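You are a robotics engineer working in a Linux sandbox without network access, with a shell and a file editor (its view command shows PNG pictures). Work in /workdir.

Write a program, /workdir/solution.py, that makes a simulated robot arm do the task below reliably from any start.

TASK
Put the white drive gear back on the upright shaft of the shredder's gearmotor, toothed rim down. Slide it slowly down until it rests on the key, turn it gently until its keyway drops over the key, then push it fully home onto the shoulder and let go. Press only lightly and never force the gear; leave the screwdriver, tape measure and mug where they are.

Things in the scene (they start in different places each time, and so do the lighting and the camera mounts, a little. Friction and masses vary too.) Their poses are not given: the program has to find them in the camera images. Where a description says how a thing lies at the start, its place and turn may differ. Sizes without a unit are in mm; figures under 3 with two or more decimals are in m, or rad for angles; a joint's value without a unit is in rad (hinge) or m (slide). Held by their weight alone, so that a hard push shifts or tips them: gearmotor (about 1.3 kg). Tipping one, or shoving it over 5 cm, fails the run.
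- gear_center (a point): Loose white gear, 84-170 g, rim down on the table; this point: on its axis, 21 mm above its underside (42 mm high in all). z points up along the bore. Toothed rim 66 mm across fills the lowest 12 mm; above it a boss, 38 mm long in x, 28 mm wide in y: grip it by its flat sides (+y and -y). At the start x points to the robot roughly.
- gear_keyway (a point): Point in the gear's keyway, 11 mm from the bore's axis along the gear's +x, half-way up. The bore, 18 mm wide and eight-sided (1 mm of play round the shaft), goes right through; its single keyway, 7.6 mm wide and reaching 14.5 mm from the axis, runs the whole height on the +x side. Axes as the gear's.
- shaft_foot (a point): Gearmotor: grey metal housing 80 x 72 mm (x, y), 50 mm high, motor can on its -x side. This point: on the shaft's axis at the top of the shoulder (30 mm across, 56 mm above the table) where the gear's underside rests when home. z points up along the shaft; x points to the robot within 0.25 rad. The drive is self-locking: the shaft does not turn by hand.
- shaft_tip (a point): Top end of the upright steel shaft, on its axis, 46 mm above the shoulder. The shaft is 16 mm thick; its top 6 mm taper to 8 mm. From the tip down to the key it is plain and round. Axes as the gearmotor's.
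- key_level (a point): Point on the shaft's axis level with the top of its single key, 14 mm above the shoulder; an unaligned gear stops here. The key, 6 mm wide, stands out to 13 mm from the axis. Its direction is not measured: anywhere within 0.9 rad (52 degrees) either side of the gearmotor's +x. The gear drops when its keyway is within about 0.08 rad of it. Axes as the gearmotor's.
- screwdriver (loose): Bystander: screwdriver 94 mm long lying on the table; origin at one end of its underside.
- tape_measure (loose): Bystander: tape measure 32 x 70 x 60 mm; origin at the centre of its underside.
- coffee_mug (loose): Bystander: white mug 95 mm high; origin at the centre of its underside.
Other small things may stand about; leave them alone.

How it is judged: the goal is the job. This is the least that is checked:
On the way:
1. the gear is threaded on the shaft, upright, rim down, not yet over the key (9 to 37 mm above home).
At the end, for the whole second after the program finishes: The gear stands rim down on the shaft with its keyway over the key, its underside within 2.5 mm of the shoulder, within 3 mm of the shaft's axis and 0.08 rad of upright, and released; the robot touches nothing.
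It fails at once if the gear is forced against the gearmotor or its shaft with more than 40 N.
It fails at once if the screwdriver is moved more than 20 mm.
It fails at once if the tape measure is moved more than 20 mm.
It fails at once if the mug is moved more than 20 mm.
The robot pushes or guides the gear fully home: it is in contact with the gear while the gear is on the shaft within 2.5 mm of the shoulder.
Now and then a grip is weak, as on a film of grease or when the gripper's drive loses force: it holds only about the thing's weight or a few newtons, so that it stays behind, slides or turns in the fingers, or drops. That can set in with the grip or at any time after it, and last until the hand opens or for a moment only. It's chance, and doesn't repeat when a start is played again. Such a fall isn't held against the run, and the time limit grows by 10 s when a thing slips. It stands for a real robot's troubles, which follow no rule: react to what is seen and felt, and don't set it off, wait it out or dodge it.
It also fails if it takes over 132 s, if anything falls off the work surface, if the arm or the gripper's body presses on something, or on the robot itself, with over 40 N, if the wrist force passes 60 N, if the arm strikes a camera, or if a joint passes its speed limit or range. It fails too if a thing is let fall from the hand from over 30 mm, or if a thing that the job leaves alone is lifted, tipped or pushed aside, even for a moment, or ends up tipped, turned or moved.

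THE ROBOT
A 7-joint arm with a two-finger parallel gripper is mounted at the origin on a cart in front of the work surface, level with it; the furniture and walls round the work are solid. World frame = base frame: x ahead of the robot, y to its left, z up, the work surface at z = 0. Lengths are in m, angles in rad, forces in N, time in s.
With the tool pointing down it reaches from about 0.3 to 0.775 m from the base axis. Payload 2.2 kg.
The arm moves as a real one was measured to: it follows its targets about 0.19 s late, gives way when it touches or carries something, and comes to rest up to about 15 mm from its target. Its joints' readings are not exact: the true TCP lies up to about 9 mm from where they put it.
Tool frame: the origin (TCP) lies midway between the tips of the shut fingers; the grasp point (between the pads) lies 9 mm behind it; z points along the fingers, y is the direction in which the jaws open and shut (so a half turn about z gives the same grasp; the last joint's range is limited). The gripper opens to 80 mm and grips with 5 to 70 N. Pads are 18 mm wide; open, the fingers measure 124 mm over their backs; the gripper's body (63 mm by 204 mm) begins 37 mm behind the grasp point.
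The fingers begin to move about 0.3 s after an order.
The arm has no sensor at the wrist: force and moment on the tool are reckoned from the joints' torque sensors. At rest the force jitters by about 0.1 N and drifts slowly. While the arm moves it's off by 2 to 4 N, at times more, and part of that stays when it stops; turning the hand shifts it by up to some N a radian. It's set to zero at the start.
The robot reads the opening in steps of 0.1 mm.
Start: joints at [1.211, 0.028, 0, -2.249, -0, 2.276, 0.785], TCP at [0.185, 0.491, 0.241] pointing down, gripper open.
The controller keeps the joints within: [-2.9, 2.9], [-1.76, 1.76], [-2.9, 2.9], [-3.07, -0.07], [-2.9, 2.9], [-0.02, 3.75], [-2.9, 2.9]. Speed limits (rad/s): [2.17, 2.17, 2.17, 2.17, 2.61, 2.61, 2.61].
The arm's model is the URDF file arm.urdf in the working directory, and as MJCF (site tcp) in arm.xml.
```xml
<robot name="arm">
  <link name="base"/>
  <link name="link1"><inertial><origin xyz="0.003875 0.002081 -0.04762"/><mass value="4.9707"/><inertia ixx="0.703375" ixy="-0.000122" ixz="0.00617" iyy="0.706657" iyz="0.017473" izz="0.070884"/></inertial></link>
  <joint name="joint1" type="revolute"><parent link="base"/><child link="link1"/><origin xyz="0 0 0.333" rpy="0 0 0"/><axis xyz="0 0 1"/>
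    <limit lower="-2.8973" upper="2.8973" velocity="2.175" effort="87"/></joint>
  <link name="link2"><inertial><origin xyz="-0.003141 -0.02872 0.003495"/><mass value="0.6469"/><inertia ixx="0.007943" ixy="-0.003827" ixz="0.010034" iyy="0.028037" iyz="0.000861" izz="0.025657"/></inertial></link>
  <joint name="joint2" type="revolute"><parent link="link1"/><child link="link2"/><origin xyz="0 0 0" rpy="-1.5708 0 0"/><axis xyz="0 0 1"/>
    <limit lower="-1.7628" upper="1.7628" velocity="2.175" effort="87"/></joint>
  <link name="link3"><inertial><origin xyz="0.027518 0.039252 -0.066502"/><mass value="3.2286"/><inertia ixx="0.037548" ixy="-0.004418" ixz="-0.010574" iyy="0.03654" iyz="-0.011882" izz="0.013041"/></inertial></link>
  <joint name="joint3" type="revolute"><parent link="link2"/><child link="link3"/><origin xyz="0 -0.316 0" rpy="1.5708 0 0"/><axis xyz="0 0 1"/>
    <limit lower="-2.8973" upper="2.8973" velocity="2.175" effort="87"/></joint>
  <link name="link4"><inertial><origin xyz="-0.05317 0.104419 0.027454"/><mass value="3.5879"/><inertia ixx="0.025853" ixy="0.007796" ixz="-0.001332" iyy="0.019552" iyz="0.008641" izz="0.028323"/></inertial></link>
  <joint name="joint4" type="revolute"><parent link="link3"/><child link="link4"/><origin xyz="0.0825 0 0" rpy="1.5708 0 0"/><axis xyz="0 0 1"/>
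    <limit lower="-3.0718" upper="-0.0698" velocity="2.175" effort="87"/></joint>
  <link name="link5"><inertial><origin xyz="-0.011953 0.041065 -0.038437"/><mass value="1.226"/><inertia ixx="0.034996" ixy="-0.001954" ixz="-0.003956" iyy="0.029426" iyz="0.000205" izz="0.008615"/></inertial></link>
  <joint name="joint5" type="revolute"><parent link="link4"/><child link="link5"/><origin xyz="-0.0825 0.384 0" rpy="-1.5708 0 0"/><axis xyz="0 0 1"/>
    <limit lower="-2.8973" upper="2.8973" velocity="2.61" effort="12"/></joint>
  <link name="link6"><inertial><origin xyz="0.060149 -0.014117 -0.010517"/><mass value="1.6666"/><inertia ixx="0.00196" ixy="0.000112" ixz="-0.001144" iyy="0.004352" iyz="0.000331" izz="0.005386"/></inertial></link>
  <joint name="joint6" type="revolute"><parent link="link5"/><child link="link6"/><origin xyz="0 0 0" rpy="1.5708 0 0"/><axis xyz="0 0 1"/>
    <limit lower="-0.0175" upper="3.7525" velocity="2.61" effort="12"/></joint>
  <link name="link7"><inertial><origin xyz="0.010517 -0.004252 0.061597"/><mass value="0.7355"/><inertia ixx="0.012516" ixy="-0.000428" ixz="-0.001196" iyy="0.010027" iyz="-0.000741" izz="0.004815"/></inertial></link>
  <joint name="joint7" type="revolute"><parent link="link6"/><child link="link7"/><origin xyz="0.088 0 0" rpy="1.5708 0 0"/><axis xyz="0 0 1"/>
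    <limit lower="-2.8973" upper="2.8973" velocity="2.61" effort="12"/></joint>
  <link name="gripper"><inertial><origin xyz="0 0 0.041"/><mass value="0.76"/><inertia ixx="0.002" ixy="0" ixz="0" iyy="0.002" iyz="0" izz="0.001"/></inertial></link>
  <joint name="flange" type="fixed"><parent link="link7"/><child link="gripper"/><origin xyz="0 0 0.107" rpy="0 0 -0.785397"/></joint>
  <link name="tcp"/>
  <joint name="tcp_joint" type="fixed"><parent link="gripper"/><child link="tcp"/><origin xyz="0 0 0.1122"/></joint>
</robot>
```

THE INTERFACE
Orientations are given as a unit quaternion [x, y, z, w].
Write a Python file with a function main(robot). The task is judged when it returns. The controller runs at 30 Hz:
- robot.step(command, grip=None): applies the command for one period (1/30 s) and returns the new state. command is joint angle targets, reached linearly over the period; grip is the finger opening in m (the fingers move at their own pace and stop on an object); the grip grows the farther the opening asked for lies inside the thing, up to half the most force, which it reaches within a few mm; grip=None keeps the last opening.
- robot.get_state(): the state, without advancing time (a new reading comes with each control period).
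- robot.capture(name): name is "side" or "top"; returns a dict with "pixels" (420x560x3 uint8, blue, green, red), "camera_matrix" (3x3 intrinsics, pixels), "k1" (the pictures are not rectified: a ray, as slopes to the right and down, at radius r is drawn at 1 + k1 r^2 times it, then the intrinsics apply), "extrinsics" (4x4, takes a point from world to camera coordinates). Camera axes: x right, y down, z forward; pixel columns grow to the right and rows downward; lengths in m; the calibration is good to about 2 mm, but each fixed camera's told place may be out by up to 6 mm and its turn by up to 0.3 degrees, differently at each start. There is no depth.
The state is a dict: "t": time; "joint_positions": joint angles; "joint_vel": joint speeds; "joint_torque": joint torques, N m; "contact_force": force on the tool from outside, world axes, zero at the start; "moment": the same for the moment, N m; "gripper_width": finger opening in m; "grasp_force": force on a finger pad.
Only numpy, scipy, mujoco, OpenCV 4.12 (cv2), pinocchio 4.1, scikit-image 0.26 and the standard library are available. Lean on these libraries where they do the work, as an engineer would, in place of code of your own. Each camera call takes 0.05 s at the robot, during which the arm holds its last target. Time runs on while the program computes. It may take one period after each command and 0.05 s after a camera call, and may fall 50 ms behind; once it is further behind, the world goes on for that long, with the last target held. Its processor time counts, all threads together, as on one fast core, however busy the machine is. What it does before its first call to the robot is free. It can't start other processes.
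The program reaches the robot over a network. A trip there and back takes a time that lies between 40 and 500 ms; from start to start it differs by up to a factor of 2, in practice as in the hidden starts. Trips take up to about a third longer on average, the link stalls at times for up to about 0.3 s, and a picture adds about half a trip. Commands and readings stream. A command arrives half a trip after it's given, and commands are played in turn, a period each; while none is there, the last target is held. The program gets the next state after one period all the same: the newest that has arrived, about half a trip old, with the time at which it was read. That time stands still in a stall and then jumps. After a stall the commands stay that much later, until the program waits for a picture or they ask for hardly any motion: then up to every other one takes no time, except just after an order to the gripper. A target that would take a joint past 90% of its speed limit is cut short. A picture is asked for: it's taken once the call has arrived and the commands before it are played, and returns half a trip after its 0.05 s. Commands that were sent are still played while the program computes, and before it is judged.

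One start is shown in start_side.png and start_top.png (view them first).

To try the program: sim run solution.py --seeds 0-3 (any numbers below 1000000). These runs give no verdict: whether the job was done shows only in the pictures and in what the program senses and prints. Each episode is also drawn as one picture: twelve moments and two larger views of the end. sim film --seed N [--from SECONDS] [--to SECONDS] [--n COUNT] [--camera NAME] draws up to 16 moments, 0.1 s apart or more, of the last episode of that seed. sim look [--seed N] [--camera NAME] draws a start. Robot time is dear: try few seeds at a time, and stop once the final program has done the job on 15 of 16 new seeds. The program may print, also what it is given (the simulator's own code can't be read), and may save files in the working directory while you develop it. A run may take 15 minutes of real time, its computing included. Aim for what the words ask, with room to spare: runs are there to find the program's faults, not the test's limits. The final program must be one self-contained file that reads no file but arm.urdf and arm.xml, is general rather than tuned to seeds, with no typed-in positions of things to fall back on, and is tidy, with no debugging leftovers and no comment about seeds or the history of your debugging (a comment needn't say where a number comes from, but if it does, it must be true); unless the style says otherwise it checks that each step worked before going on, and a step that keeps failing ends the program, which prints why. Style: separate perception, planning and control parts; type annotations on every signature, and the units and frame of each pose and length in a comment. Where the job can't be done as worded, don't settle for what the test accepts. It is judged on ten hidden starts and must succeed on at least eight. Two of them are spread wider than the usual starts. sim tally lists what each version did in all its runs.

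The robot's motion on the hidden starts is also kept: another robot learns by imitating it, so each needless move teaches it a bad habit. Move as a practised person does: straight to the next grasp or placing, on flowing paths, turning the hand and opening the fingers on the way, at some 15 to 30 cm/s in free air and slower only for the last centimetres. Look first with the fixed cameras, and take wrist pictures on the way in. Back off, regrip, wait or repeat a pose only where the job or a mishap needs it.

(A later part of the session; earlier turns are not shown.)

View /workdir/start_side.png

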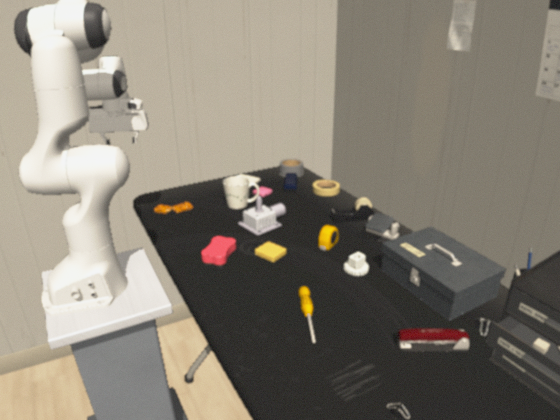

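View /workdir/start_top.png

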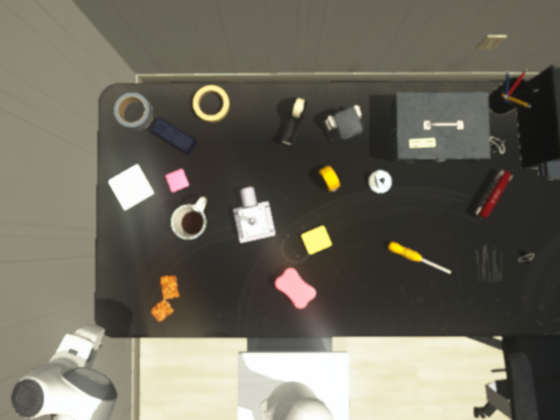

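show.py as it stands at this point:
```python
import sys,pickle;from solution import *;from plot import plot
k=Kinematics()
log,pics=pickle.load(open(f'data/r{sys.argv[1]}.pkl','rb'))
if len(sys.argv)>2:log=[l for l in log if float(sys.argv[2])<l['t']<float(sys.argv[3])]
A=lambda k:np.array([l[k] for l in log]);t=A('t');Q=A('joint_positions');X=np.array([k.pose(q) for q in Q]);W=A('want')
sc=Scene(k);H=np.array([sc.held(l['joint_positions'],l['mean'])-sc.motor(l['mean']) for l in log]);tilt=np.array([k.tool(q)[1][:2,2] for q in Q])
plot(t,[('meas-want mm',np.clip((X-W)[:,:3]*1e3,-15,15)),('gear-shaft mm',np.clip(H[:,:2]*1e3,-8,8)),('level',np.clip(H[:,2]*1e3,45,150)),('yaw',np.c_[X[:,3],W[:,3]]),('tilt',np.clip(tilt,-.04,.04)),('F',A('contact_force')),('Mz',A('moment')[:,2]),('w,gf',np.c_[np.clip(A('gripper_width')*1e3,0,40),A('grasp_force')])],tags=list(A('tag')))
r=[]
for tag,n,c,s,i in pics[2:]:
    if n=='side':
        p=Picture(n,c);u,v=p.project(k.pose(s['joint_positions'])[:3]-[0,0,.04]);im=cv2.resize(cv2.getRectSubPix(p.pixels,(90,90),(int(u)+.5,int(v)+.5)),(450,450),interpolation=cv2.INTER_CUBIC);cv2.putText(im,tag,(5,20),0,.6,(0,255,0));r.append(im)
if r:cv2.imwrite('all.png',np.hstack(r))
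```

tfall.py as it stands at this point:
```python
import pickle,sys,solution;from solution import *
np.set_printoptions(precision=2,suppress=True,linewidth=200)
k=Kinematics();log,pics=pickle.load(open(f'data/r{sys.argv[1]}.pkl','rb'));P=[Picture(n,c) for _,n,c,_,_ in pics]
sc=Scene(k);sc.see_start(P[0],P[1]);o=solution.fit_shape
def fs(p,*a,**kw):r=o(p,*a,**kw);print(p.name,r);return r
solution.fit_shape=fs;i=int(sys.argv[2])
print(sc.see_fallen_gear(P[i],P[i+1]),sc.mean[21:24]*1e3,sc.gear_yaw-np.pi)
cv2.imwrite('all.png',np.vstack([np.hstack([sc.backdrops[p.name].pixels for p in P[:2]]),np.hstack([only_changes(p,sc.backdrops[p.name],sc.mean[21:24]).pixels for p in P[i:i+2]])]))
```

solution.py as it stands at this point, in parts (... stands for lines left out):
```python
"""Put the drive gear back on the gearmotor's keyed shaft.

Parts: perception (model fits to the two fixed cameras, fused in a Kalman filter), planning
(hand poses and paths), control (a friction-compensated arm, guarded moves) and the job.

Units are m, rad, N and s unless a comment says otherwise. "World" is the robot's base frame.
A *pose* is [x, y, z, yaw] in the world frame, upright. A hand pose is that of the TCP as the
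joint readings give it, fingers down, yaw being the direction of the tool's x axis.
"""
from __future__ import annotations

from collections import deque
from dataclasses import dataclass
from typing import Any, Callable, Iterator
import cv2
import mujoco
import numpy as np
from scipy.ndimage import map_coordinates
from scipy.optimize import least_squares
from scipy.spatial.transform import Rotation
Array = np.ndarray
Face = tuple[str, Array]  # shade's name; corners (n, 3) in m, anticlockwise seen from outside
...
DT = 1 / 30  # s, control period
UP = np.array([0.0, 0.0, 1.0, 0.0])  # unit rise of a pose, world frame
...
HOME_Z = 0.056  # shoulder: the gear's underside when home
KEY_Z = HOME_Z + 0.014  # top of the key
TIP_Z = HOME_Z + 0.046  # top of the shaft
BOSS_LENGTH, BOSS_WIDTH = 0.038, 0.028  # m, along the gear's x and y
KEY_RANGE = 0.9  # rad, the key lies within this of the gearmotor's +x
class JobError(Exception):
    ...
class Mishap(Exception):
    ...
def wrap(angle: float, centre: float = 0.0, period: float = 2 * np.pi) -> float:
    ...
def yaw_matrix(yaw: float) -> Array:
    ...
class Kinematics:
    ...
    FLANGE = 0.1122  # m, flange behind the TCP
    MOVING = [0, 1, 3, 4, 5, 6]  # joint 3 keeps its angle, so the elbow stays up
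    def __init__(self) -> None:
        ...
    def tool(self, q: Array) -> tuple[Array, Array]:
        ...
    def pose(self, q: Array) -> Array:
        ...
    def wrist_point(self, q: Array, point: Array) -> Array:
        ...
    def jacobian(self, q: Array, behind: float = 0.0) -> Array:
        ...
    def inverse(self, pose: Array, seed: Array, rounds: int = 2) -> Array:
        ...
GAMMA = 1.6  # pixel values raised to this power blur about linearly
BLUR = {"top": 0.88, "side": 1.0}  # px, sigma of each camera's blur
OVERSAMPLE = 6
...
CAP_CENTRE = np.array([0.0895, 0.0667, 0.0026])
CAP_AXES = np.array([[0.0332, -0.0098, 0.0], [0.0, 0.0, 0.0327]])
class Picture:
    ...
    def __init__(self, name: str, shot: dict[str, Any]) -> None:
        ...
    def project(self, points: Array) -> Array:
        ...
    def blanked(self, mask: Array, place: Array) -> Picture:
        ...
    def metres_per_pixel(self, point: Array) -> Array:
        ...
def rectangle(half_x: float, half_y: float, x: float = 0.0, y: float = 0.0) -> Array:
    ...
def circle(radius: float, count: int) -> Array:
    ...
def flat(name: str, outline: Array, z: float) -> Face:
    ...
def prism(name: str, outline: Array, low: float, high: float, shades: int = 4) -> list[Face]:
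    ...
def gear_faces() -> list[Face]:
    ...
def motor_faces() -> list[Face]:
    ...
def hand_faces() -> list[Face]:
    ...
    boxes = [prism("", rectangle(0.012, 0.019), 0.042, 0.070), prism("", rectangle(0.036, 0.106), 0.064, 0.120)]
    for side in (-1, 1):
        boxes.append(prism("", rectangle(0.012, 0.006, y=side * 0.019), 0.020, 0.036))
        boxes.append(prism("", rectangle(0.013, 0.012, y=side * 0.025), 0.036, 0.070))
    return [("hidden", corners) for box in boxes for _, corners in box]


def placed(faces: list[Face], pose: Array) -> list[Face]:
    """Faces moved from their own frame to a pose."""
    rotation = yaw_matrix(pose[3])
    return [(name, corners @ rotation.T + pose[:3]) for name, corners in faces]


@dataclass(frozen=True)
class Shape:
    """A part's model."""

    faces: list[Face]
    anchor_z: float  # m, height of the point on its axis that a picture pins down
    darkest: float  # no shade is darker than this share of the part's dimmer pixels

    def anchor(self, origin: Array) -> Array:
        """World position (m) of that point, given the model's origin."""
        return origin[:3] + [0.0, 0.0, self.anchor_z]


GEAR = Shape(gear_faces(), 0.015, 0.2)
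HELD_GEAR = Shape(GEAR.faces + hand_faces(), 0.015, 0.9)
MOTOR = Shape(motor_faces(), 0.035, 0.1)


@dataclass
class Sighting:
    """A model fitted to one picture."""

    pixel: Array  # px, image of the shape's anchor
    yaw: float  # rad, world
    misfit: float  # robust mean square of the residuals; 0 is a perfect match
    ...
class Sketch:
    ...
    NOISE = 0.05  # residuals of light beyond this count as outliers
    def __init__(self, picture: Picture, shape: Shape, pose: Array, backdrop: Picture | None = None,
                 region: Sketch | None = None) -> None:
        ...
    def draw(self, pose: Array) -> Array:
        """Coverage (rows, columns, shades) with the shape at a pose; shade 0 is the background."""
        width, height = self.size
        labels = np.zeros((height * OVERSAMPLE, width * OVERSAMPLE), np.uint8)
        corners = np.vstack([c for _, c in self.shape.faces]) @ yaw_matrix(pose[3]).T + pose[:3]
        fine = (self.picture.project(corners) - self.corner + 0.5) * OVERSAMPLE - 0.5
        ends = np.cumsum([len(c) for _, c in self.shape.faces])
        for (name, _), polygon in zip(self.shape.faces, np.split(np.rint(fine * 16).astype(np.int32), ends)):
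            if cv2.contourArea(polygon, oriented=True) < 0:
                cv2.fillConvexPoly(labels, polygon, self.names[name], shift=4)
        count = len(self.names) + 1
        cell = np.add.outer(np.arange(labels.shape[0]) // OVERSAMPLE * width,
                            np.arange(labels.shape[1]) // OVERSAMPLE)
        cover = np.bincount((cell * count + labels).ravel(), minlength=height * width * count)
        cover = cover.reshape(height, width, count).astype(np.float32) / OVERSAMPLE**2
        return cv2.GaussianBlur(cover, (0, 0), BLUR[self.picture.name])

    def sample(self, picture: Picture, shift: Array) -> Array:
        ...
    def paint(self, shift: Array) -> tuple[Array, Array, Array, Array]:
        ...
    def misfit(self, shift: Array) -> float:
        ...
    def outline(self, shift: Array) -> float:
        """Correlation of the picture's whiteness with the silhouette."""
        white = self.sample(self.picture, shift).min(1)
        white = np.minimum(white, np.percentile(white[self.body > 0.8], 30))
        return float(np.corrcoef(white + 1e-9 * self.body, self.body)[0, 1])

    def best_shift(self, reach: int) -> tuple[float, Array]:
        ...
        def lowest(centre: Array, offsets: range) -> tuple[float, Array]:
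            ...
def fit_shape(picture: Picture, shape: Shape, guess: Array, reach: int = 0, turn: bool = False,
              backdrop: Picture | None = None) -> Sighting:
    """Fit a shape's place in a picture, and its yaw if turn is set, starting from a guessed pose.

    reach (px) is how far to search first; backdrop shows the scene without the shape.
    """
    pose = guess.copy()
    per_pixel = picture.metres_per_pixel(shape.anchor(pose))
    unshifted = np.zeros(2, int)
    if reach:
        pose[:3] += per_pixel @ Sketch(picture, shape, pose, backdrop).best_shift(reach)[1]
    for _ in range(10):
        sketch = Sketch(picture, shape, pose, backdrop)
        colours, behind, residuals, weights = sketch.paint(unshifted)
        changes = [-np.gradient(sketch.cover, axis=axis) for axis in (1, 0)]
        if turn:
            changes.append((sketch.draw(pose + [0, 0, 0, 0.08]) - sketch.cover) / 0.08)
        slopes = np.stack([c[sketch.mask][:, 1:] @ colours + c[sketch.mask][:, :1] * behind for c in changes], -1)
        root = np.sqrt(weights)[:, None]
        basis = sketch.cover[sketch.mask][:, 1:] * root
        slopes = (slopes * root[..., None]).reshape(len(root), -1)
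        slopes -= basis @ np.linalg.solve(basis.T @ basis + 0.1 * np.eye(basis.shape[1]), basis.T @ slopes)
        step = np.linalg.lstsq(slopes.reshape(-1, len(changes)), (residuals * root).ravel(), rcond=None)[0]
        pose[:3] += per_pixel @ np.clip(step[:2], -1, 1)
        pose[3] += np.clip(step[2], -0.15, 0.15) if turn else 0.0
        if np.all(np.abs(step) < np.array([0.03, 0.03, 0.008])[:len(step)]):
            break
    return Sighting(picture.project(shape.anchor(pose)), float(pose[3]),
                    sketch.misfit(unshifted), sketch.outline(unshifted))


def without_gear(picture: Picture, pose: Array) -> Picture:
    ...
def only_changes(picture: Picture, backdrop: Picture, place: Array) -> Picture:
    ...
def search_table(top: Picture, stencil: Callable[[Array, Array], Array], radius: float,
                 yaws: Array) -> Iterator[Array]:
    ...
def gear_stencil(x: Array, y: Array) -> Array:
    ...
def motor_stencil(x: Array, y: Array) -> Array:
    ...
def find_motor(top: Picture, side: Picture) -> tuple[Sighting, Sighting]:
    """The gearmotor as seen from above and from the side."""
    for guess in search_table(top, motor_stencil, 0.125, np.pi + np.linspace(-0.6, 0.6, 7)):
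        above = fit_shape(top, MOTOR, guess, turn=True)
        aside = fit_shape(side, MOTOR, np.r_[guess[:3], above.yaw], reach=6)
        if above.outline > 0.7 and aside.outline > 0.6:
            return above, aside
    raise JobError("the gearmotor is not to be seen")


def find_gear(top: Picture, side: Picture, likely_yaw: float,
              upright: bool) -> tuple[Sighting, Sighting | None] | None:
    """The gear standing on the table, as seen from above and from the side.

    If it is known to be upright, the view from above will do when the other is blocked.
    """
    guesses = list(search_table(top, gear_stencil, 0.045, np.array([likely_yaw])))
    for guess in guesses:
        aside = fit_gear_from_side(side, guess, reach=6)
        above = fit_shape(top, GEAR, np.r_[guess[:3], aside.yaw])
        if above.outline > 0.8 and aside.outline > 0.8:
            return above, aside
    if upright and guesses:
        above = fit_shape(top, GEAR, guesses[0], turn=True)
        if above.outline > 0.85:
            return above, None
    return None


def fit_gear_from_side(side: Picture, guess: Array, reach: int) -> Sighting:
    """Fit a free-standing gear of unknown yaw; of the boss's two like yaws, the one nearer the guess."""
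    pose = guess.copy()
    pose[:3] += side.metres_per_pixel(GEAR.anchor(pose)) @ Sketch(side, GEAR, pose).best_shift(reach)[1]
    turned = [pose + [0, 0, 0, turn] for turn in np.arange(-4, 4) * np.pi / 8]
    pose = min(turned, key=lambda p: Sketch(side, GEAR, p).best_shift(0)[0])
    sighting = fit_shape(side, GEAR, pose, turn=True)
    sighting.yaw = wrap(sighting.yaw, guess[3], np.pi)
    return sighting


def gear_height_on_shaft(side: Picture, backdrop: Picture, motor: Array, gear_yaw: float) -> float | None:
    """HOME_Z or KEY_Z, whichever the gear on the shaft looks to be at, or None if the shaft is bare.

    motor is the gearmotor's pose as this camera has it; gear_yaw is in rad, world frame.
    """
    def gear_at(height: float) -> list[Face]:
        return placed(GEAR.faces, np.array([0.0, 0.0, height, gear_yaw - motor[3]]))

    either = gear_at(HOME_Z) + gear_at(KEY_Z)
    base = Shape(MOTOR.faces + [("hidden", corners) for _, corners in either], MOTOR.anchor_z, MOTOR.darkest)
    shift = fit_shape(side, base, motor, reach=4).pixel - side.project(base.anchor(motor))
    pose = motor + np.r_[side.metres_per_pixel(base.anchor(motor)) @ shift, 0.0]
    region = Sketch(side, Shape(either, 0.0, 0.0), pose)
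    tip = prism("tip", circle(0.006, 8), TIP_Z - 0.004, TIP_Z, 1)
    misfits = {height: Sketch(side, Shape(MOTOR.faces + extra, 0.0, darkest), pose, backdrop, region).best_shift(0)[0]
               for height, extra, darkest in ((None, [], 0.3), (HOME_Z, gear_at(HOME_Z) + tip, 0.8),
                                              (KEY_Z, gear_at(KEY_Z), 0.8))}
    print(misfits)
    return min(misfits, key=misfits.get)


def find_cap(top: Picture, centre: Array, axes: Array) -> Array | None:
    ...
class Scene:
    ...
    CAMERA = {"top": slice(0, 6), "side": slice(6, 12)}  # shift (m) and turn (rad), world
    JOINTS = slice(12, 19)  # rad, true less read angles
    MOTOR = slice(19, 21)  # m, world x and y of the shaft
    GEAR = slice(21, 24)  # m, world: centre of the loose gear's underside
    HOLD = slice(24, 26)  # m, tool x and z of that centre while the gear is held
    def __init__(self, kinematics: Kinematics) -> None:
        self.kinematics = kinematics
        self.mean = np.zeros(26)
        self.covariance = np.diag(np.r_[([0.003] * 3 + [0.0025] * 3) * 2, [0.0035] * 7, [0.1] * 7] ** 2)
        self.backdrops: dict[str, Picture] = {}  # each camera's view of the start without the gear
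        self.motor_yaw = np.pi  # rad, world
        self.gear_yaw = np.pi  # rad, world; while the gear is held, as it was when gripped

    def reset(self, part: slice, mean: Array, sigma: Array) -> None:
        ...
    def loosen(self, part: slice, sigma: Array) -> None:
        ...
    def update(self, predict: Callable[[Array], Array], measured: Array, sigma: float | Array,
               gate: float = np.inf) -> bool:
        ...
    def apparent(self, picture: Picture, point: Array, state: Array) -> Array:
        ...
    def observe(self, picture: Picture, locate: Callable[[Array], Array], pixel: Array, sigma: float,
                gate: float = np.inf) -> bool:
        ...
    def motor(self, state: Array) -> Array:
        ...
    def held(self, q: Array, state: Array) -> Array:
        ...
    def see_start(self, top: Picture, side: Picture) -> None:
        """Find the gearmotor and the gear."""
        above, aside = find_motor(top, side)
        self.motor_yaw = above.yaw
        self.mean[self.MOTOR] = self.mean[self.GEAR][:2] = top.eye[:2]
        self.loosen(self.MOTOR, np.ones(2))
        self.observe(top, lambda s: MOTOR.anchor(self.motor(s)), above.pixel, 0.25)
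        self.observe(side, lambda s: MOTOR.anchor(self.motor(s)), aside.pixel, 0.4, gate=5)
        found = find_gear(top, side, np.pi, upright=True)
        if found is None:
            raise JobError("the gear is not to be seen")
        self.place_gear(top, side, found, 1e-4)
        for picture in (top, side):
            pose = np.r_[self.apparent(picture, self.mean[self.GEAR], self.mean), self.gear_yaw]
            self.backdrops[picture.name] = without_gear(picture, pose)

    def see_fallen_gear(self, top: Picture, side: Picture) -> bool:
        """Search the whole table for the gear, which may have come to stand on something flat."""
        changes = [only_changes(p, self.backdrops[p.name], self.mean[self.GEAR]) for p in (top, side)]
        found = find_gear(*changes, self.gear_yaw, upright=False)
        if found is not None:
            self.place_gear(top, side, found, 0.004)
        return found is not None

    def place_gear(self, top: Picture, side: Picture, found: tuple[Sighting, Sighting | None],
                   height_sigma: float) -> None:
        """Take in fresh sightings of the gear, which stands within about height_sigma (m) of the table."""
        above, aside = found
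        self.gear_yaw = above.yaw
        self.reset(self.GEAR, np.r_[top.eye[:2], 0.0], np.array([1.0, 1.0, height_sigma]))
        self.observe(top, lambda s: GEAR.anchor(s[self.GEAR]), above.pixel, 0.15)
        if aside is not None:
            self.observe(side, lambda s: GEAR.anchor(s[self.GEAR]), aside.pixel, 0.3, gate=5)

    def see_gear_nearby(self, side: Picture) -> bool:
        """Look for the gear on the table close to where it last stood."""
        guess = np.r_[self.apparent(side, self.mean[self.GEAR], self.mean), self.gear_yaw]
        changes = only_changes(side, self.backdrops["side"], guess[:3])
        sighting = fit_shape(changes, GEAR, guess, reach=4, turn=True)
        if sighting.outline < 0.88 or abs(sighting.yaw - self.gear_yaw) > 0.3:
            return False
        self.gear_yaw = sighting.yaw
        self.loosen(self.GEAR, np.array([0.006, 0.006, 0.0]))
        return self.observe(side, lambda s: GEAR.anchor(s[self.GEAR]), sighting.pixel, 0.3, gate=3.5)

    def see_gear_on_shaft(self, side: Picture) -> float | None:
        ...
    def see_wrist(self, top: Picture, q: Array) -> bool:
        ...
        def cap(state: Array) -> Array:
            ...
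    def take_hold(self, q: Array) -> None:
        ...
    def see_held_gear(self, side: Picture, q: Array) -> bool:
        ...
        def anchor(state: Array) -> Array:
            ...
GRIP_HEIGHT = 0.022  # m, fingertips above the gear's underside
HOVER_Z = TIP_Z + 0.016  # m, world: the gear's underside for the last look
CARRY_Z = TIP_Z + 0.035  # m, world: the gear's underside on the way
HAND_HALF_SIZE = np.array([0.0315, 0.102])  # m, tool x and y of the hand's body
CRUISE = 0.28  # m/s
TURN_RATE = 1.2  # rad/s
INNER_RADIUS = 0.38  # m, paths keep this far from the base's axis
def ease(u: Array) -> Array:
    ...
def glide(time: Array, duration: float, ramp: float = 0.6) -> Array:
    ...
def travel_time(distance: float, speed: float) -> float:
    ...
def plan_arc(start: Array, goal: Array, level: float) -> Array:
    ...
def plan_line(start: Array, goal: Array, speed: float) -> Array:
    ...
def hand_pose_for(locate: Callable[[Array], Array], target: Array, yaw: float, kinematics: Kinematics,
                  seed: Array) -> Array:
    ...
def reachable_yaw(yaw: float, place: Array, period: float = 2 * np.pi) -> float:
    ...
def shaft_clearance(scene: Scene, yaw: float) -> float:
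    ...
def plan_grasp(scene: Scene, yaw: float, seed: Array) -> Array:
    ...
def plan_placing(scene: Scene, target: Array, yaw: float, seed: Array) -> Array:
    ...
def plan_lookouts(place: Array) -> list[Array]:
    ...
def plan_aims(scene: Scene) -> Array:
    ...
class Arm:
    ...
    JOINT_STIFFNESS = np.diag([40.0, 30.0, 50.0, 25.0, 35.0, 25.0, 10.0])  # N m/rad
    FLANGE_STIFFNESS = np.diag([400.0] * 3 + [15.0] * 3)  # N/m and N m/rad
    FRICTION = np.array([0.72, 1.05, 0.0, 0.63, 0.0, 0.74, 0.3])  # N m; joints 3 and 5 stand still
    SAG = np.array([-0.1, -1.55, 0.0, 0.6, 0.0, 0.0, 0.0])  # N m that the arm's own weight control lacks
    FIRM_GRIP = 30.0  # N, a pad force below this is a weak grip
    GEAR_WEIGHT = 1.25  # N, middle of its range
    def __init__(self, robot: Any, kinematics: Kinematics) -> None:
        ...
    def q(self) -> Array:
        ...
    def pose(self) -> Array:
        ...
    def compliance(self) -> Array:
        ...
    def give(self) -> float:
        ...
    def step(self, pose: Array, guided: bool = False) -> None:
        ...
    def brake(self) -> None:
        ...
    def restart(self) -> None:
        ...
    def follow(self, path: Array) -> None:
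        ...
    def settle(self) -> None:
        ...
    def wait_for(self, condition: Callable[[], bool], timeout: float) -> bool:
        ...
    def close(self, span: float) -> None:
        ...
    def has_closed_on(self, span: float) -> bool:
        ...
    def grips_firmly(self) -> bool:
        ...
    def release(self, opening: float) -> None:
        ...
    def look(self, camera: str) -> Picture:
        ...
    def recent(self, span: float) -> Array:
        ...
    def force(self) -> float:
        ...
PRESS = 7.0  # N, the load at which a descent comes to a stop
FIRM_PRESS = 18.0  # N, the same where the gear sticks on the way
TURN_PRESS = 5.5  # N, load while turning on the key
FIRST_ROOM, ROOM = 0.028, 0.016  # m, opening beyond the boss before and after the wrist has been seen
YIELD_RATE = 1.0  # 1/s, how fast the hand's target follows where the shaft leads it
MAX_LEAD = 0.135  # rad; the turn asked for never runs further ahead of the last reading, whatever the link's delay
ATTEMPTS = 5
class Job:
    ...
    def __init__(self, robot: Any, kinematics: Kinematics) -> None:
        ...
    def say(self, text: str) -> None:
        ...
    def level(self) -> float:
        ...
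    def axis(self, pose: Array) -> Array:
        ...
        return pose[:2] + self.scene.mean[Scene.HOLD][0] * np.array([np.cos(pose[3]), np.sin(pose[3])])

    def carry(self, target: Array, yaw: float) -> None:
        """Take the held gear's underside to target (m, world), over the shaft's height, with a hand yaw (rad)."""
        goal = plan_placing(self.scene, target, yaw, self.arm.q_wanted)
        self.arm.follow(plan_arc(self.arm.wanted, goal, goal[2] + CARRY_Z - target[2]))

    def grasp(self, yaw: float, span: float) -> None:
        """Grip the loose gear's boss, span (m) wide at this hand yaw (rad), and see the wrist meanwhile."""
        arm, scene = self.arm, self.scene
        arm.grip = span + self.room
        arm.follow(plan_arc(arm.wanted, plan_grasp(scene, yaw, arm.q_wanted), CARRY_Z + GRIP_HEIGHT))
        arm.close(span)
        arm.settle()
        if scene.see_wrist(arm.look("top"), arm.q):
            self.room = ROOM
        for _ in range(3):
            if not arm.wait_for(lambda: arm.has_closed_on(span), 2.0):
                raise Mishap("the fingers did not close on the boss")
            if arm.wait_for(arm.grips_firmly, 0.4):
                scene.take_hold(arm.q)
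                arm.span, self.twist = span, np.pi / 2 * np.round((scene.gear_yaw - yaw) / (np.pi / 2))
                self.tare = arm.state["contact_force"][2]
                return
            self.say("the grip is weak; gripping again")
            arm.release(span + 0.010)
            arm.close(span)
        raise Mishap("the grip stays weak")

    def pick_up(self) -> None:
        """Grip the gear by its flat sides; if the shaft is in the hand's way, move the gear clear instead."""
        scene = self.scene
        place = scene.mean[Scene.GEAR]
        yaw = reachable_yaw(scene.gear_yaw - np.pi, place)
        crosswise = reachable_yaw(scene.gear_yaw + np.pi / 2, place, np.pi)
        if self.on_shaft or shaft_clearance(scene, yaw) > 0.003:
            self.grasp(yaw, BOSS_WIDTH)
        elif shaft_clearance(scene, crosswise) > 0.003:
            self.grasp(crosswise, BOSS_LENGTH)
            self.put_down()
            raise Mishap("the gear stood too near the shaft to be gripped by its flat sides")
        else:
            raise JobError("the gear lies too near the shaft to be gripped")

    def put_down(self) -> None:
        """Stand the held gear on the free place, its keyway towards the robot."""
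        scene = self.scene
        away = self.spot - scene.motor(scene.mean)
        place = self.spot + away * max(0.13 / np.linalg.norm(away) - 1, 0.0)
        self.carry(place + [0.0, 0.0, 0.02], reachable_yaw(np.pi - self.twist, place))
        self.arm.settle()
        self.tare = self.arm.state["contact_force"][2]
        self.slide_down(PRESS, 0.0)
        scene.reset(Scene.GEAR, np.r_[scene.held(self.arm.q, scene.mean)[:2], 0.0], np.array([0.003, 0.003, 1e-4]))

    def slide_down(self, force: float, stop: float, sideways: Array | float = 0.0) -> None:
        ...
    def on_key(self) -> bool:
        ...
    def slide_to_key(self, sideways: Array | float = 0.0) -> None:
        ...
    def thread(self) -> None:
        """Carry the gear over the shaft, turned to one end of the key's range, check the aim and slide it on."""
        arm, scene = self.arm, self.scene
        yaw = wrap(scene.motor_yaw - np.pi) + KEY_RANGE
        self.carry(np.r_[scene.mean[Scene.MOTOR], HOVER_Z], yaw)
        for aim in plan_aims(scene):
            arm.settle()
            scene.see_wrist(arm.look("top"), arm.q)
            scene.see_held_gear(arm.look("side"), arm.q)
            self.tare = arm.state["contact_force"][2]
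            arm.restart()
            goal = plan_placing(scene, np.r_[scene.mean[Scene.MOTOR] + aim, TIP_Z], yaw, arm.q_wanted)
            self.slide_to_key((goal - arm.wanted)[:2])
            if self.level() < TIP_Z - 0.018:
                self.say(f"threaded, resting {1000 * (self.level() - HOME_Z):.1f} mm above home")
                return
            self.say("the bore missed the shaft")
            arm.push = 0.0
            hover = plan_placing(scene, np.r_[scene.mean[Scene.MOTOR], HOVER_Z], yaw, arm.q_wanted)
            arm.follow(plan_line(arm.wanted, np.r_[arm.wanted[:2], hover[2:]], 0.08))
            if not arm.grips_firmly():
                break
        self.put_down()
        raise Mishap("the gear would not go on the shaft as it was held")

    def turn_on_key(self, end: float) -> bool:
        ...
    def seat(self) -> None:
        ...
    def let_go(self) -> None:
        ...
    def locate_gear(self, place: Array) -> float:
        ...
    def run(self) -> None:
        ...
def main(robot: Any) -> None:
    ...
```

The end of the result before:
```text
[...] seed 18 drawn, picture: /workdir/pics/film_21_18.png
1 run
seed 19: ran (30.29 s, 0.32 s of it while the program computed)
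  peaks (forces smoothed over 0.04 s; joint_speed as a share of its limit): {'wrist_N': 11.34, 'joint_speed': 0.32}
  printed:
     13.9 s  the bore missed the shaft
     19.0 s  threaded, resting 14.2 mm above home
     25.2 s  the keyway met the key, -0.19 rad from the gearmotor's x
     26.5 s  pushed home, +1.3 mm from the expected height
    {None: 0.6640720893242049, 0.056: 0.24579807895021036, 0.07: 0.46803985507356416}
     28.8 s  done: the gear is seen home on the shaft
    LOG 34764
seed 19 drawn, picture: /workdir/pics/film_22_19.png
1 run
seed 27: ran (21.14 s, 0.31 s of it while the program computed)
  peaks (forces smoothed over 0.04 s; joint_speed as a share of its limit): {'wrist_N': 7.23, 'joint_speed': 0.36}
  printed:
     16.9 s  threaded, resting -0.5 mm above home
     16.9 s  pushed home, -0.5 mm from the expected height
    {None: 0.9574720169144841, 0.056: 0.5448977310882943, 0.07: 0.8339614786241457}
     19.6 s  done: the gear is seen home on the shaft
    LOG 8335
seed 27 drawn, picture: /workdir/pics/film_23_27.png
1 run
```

```bash
cd /workdir; python tfall.py 36162 3 2>&1 | tail -12; python - <<'E'
import pickle,cv2,numpy as np
l,p=pickle.load(open('data/r36162.pkl','rb'))
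cv2.imwrite('s2.png',np.hstack([cv2.resize(x[2]['pixels'][130:300,170:400],None,fx=3.5,fy=3.5,interpolation=cv2.INTER_CUBIC) for x in p[3:5]]))
E
python show.py 43849 20 40; cp plot.png p1.png; cp all.png s1.png; python show.py 34764 10 40; cp plot.png p2.png; python show.py 8335 9 40; python - <<'E'
import cv2,numpy as np
def c(f):
    i=cv2.imread(f);return np.vstack([i[190:570],i[950:1140]])
cv2.imwrite('plot.png',np.vstack([c(f) for f in('p1.png','p2.png','plot.png')]))
E
```

View /workdir/s2.png

View /workdir/plot.png

```text
side Sighting(pixel=array([290.4 , 252.29]), yaw=3.3202811055422186, misfit=1.3227941320482441, outline=0.6345243374126162)
top Sighting(pixel=array([324.47, 214.56]), yaw=3.320281105542218, misfit=1.2865266892722311, outline=0.9065724285191719)
False [ 590.92 -271.72    0.  ] 0.1733387209323709
```

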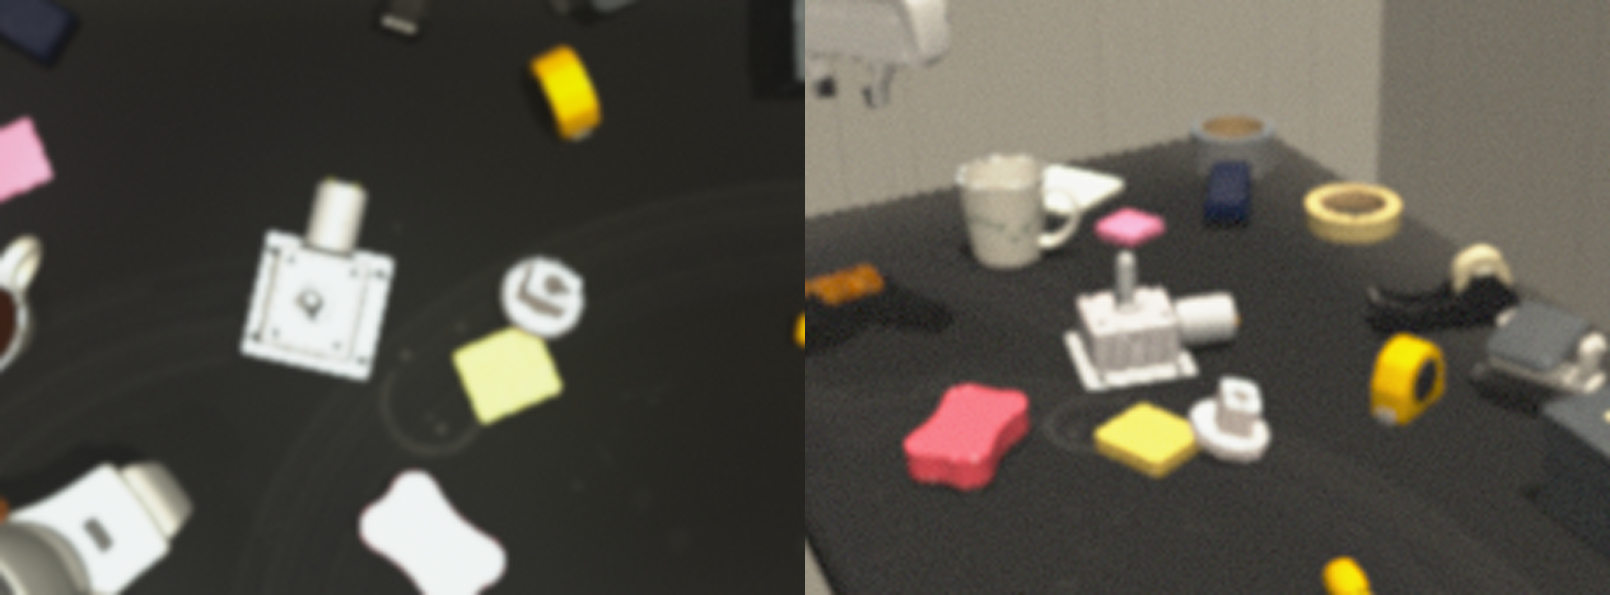

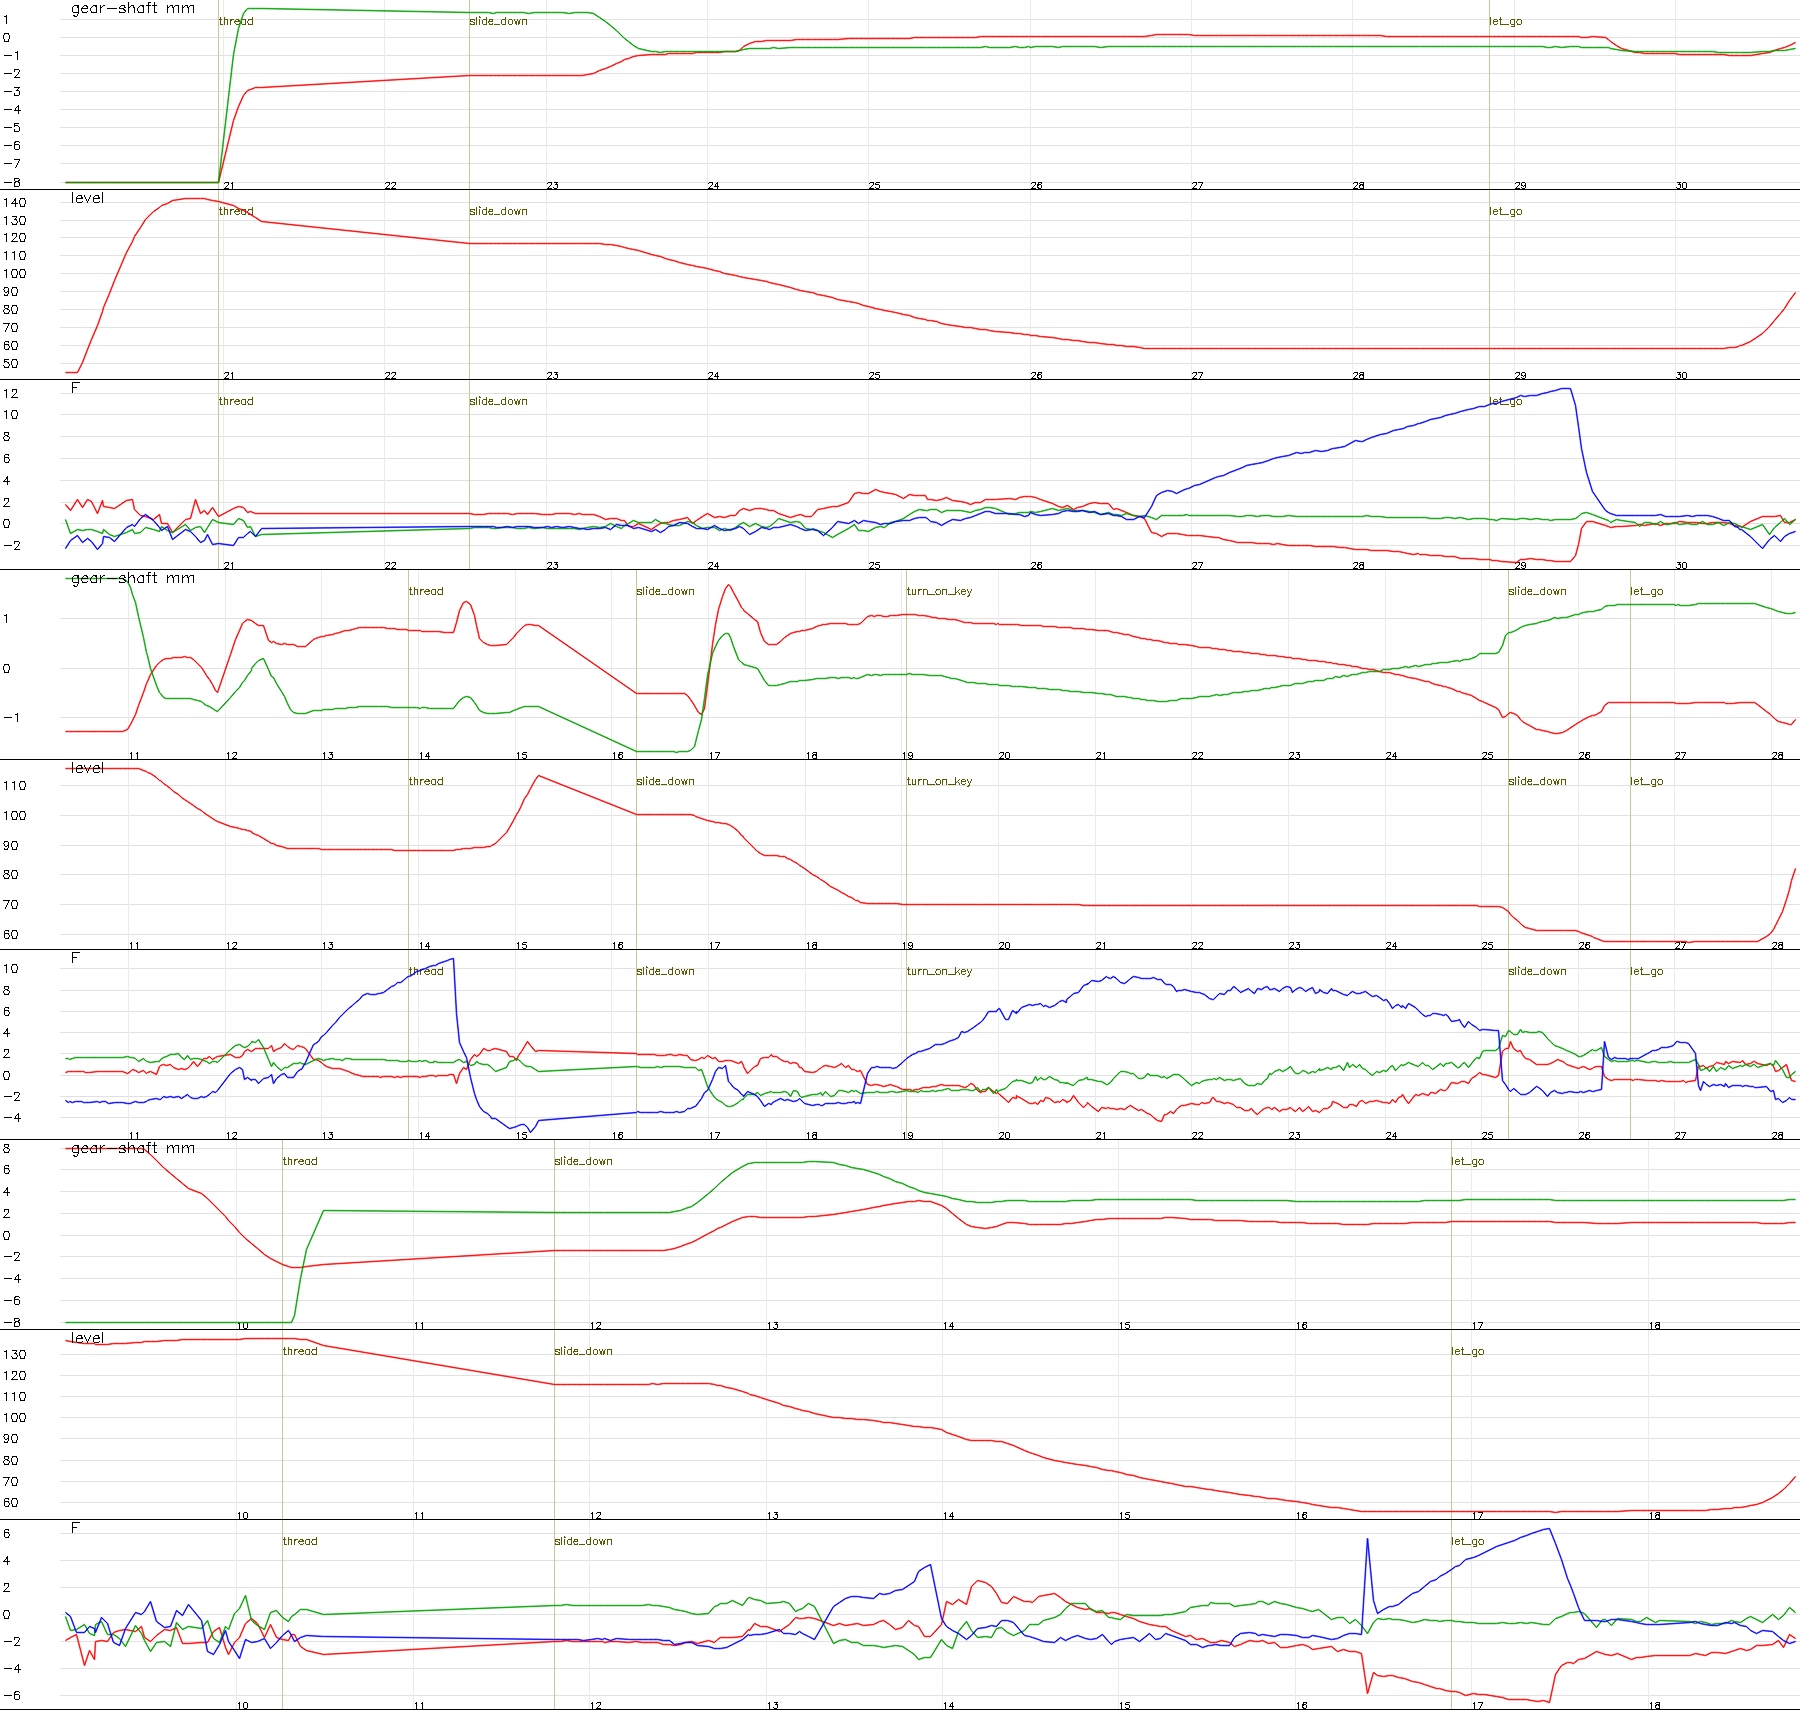

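```bash
cd /workdir; python - <<'E'
s=open('solution.py').read()
def rep(a,b):
    global s
    assert s.count(a)==1,(s.count(a),a)
    s=s.replace(a,b)
def between(a,b,new):
    global s
    i=s.index(a);j=s.index(b,i) if b else len(s);s=s[:i]+new+s[j:]
rep('''A *pose* is [x, y, z, yaw] in the world frame, upright. A hand pose is that of the TCP as the
joint readings give it, fingers down, yaw being the direction of the tool's x axis.''','''A *pose* is [x, y, z, yaw] in the world frame; that of a leaning part goes on with its turns about
the world's x and y. A hand pose is that of the TCP as the joint readings give it, fingers down,
yaw being the direction of the tool's x axis.''')
rep('''def placed(faces''','''def attitude(pose: Array) -> Array:
    """Rotation from the frame of a part at this pose to the world."""
    lean = Rotation.from_rotvec([*pose[4:], 0.0]).as_matrix() if len(pose) > 4 else np.eye(3)
    return lean @ yaw_matrix(pose[3])


def placed(faces''')
rep('''    rotation = yaw_matrix(pose[3])
''','''    rotation = attitude(pose)
''')
rep('@ yaw_matrix(pose[3]).T + pose[:3]','@ attitude(pose).T + pose[:3]')
rep('''        """World position (m) of that point, given the model's origin."""
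        return origin[:3] + [0.0, 0.0, self.anchor_z]''','''        """World position (m) of that point, given the model's origin or its pose."""
        return origin[:3] + self.anchor_z * (attitude(origin)[:, 2] if len(origin) > 4 else UP[:3])''')
rep('''    yaw: float  # rad, world
    misfit''','''    angles: Array  # rad, world: yaw, and lean if that was fitted
    misfit''')
rep('''and its yaw if turn is set''','''and its angles if turn is set''')
rep('''            changes.append((sketch.draw(pose + [0, 0, 0, 0.08]) - sketch.cover) / 0.08)
''','''            changes += [(sketch.draw(pose + 0.08 * nudge) - sketch.cover) / 0.08 for nudge in np.eye(len(pose))[3:]]
''')
rep('''        pose[3] += np.clip(step[2], -0.15, 0.15) if turn else 0.0
        if np.all(np.abs(step) < np.array([0.03, 0.03, 0.008])[:len(step)]):
''','''        pose[3:] += np.clip(step[2:], -0.15, 0.15) if turn else 0.0
        if np.all(np.abs(step[:2]) < 0.03) and np.all(np.abs(step[2:]) < 0.008):
''')
rep('''float(pose[3]),
                    sketch.misfit(unshifted), sketch.outline(unshifted))''','''pose[3:], sketch.misfit(unshifted), sketch.outline(unshifted))''')
rep('''        return float(np.corrcoef(white + 1e-9 * self.body, self.body)[0, 1])''','''        return float(np.corrcoef(white, self.body)[0, 1]) if np.ptp(white) > 0.02 else 0.0''')
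rep('np.r_[guess[:3], above.yaw], reach=6','np.r_[guess[:3], above.angles], reach=6')
rep('self.motor_yaw = above.yaw','self.motor_yaw = above.angles[0]')
rep('self.gear_yaw = above.yaw','self.gear_yaw, self.gear_lean = above.angles[0], np.linalg.norm(above.angles[1:])')
rep('''        self.gear_yaw = np.pi  #''','''        self.gear_lean = 0.0  # rad, of the loose gear
        self.gear_yaw = np.pi  #''')
rep('abs(sighting.yaw - self','abs(sighting.angles[0] - self')
rep('self.gear_yaw = sighting.yaw','self.gear_yaw, self.gear_lean = sighting.angles[0], 0.0')
between('def find_gear(','def gear_height_on_shaft','''def find_gear(top: Picture, side: Picture, likely_yaw: float,
              fallen: bool) -> tuple[Sighting, Sighting | None] | None:
    """The gear standing on the table, as seen from above and from the side.

    A fallen gear may lean. For one that has not fallen, the view from above will do if the other is blocked.
    """
    guesses = list(search_table(top, gear_stencil, 0.045, np.array([likely_yaw])))
    for guess in guesses:
        aside = fit_gear_from_side(side, guess, fallen)
        above = fit_shape(top, GEAR, np.r_[guess[:3], aside.angles])
        if above.outline > 0.8 and aside.outline > 0.8:
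            return above, aside
    if guesses and not fallen:
        above = fit_shape(top, GEAR, guesses[0], turn=True)
        if above.outline > 0.85:
            return above, None
    return None


def fit_gear_from_side(side: Picture, guess: Array, may_lean: bool) -> Sighting:
    """Fit a free-standing gear of unknown yaw; of the boss's two like yaws, the one nearer the guess."""
    pose = guess.copy()
    pose[:3] += side.metres_per_pixel(GEAR.anchor(pose)) @ Sketch(side, GEAR, pose).best_shift(6)[1]
    starts = [pose + [0, 0, 0, turn] for turn in np.arange(-4, 4) * np.pi / 8]
    if may_lean:
        fits = [fit_shape(side, GEAR, np.r_[start, 0.0, 0.0], turn=True) for start in starts[::2]]
        sighting = min(fits, key=lambda fit: fit.misfit)
    else:
        sighting = fit_shape(side, GEAR, min(starts, key=lambda p: Sketch(side, GEAR, p).best_shift(0)[0]), turn=True)
    sighting.angles[0] = wrap(sighting.angles[0], guess[3], np.pi)
    return sighting


''')
rep('upright=True','fallen=False');rep('upright=False','fallen=True')
between('    def pick_up(','    def put_down(','''    def pick_up(self) -> None:
        """Grip the gear by its flat sides. If it leans or the shaft is in the way, stand it on the free place."""
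        scene = self.scene
        place = scene.mean[Scene.GEAR]
        yaw = reachable_yaw(scene.gear_yaw - np.pi, place)
        crosswise = reachable_yaw(scene.gear_yaw + np.pi / 2, place, np.pi)
        leaning = not self.on_shaft and scene.gear_lean > 0.08
        room = FIRST_ROOM if leaning else self.room
        if self.on_shaft or shaft_clearance(scene, yaw) > 0.003:
            self.grasp(yaw, BOSS_WIDTH, room)
            if not leaning:
                return
        elif shaft_clearance(scene, crosswise) > 0.003:
            self.grasp(crosswise, BOSS_LENGTH, room)
        else:
            raise JobError("the gear lies too near the shaft to be gripped")
        self.put_down()
        raise Mishap("the gear had to be stood on a free place to be gripped squarely")

''')
rep('''    def grasp(self, yaw: float, span: float) -> None:
        """Grip the loose gear's boss, span (m) wide at this hand yaw (rad), and see the wrist meanwhile."""''','''    def grasp(self, yaw: float, span: float, room: float) -> None:
        """Grip the loose gear's boss, span (m) wide at this hand yaw (rad), and see the wrist meanwhile.

        The fingers come down open by room (m) more than the span.
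        """''')
rep('span + self.room','span + room')
rep('+ KEY_RANGE\n','+ KEY_RANGE + 0.1\n')
rep('turned to one end of the key\'s range, check the aim and slide it on','turned just past the key\'s range, check the aim and slide it on')
rep('    print(misfits)\n','')
open('solution.py','w').write(s)
E
sed -i 's/sc.gear_yaw-np.pi)/sc.gear_yaw-np.pi,sc.gear_lean)/' tfall.py; for r in 36162 41057 43849; do python tfall.py $r 3; done
```

```text
side Sighting(pixel=array([290.94, 250.46]), angles=array([1.8 , 0.2 , 0.15]), misfit=1.302254385926152, outline=0.7784611597088232)
side Sighting(pixel=array([290.98, 250.46]), angles=array([2.71, 0.19, 0.16]), misfit=1.0667333725994, outline=0.7983432887901741)
side Sighting(pixel=array([290.37, 251.75]), angles=array([3.34, 0.16, 0.01]), misfit=1.3323166584766015, outline=0.6374308499588272)
side Sighting(pixel=array([291.35, 250.04]), angles=array([4.07, 0.22, 0.2 ]), misfit=1.061393539865768, outline=0.8244042673071249)
top Sighting(pixel=array([325.09, 213.73]), angles=array([4.07, 0.22, 0.2 ]), misfit=0.6943611990968287, outline=0.9020885963293843)
True [533.87 -97.44   8.14] 0.931517654091472 0.30198782043607153
side Sighting(pixel=array([245.87, 250.06]), angles=array([ 1.18,  0.04, -0.01]), misfit=0.735428405124491, outline=0.8931223376891115)
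side Sighting(pixel=array([246.02, 250.38]), angles=array([ 2.76,  0.07, -0.05]), misfit=1.040502424524718, outline=0.8486004578307531)
side Sighting(pixel=array([246.05, 250.31]), angles=array([ 2.84,  0.08, -0.06]), misfit=1.0532585496374516, outline=0.8541049768271732)
side Sighting(pixel=array([245.92, 250.11]), angles=array([ 4.26,  0.04, -0.01]), misfit=0.6274172658469519, outline=0.893144367052457)
top Sighting(pixel=array([292.2 , 251.04]), angles=array([ 4.26,  0.04, -0.01]), misfit=0.5583553641065964, outline=0.8913994333679706)
True [417.23   0.51   0.91] 1.1230556164371457 0.037707996235914636
side Sighting(pixel=array([268.7 , 219.03]), angles=array([ 1.93,  0.09, -0.11]), misfit=0.7660877341135173, outline=0.8543651174557)
side Sighting(pixel=array([268.79, 219.17]), angles=array([ 2.58,  0.11, -0.07]), misfit=0.784555641566962, outline=0.8438297623082538)
side Sighting(pixel=array([268.88, 218.95]), angles=array([ 3.73,  0.1 , -0.  ]), misfit=0.617531059675167, outline=0.8762749463312852)
side Sighting(pixel=array([268.74, 218.93]), angles=array([ 3.9 ,  0.08, -0.02]), misfit=0.6569572636284213, outline=0.871678978541403)
top Sighting(pixel=array([261.32, 214.25]), angles=array([ 3.73,  0.1 , -0.  ]), misfit=0.6751968821930684, outline=0.913321651048844)
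True [539.13  88.95   3.9 ] 0.5885438238884335 0.0956056683090303
```

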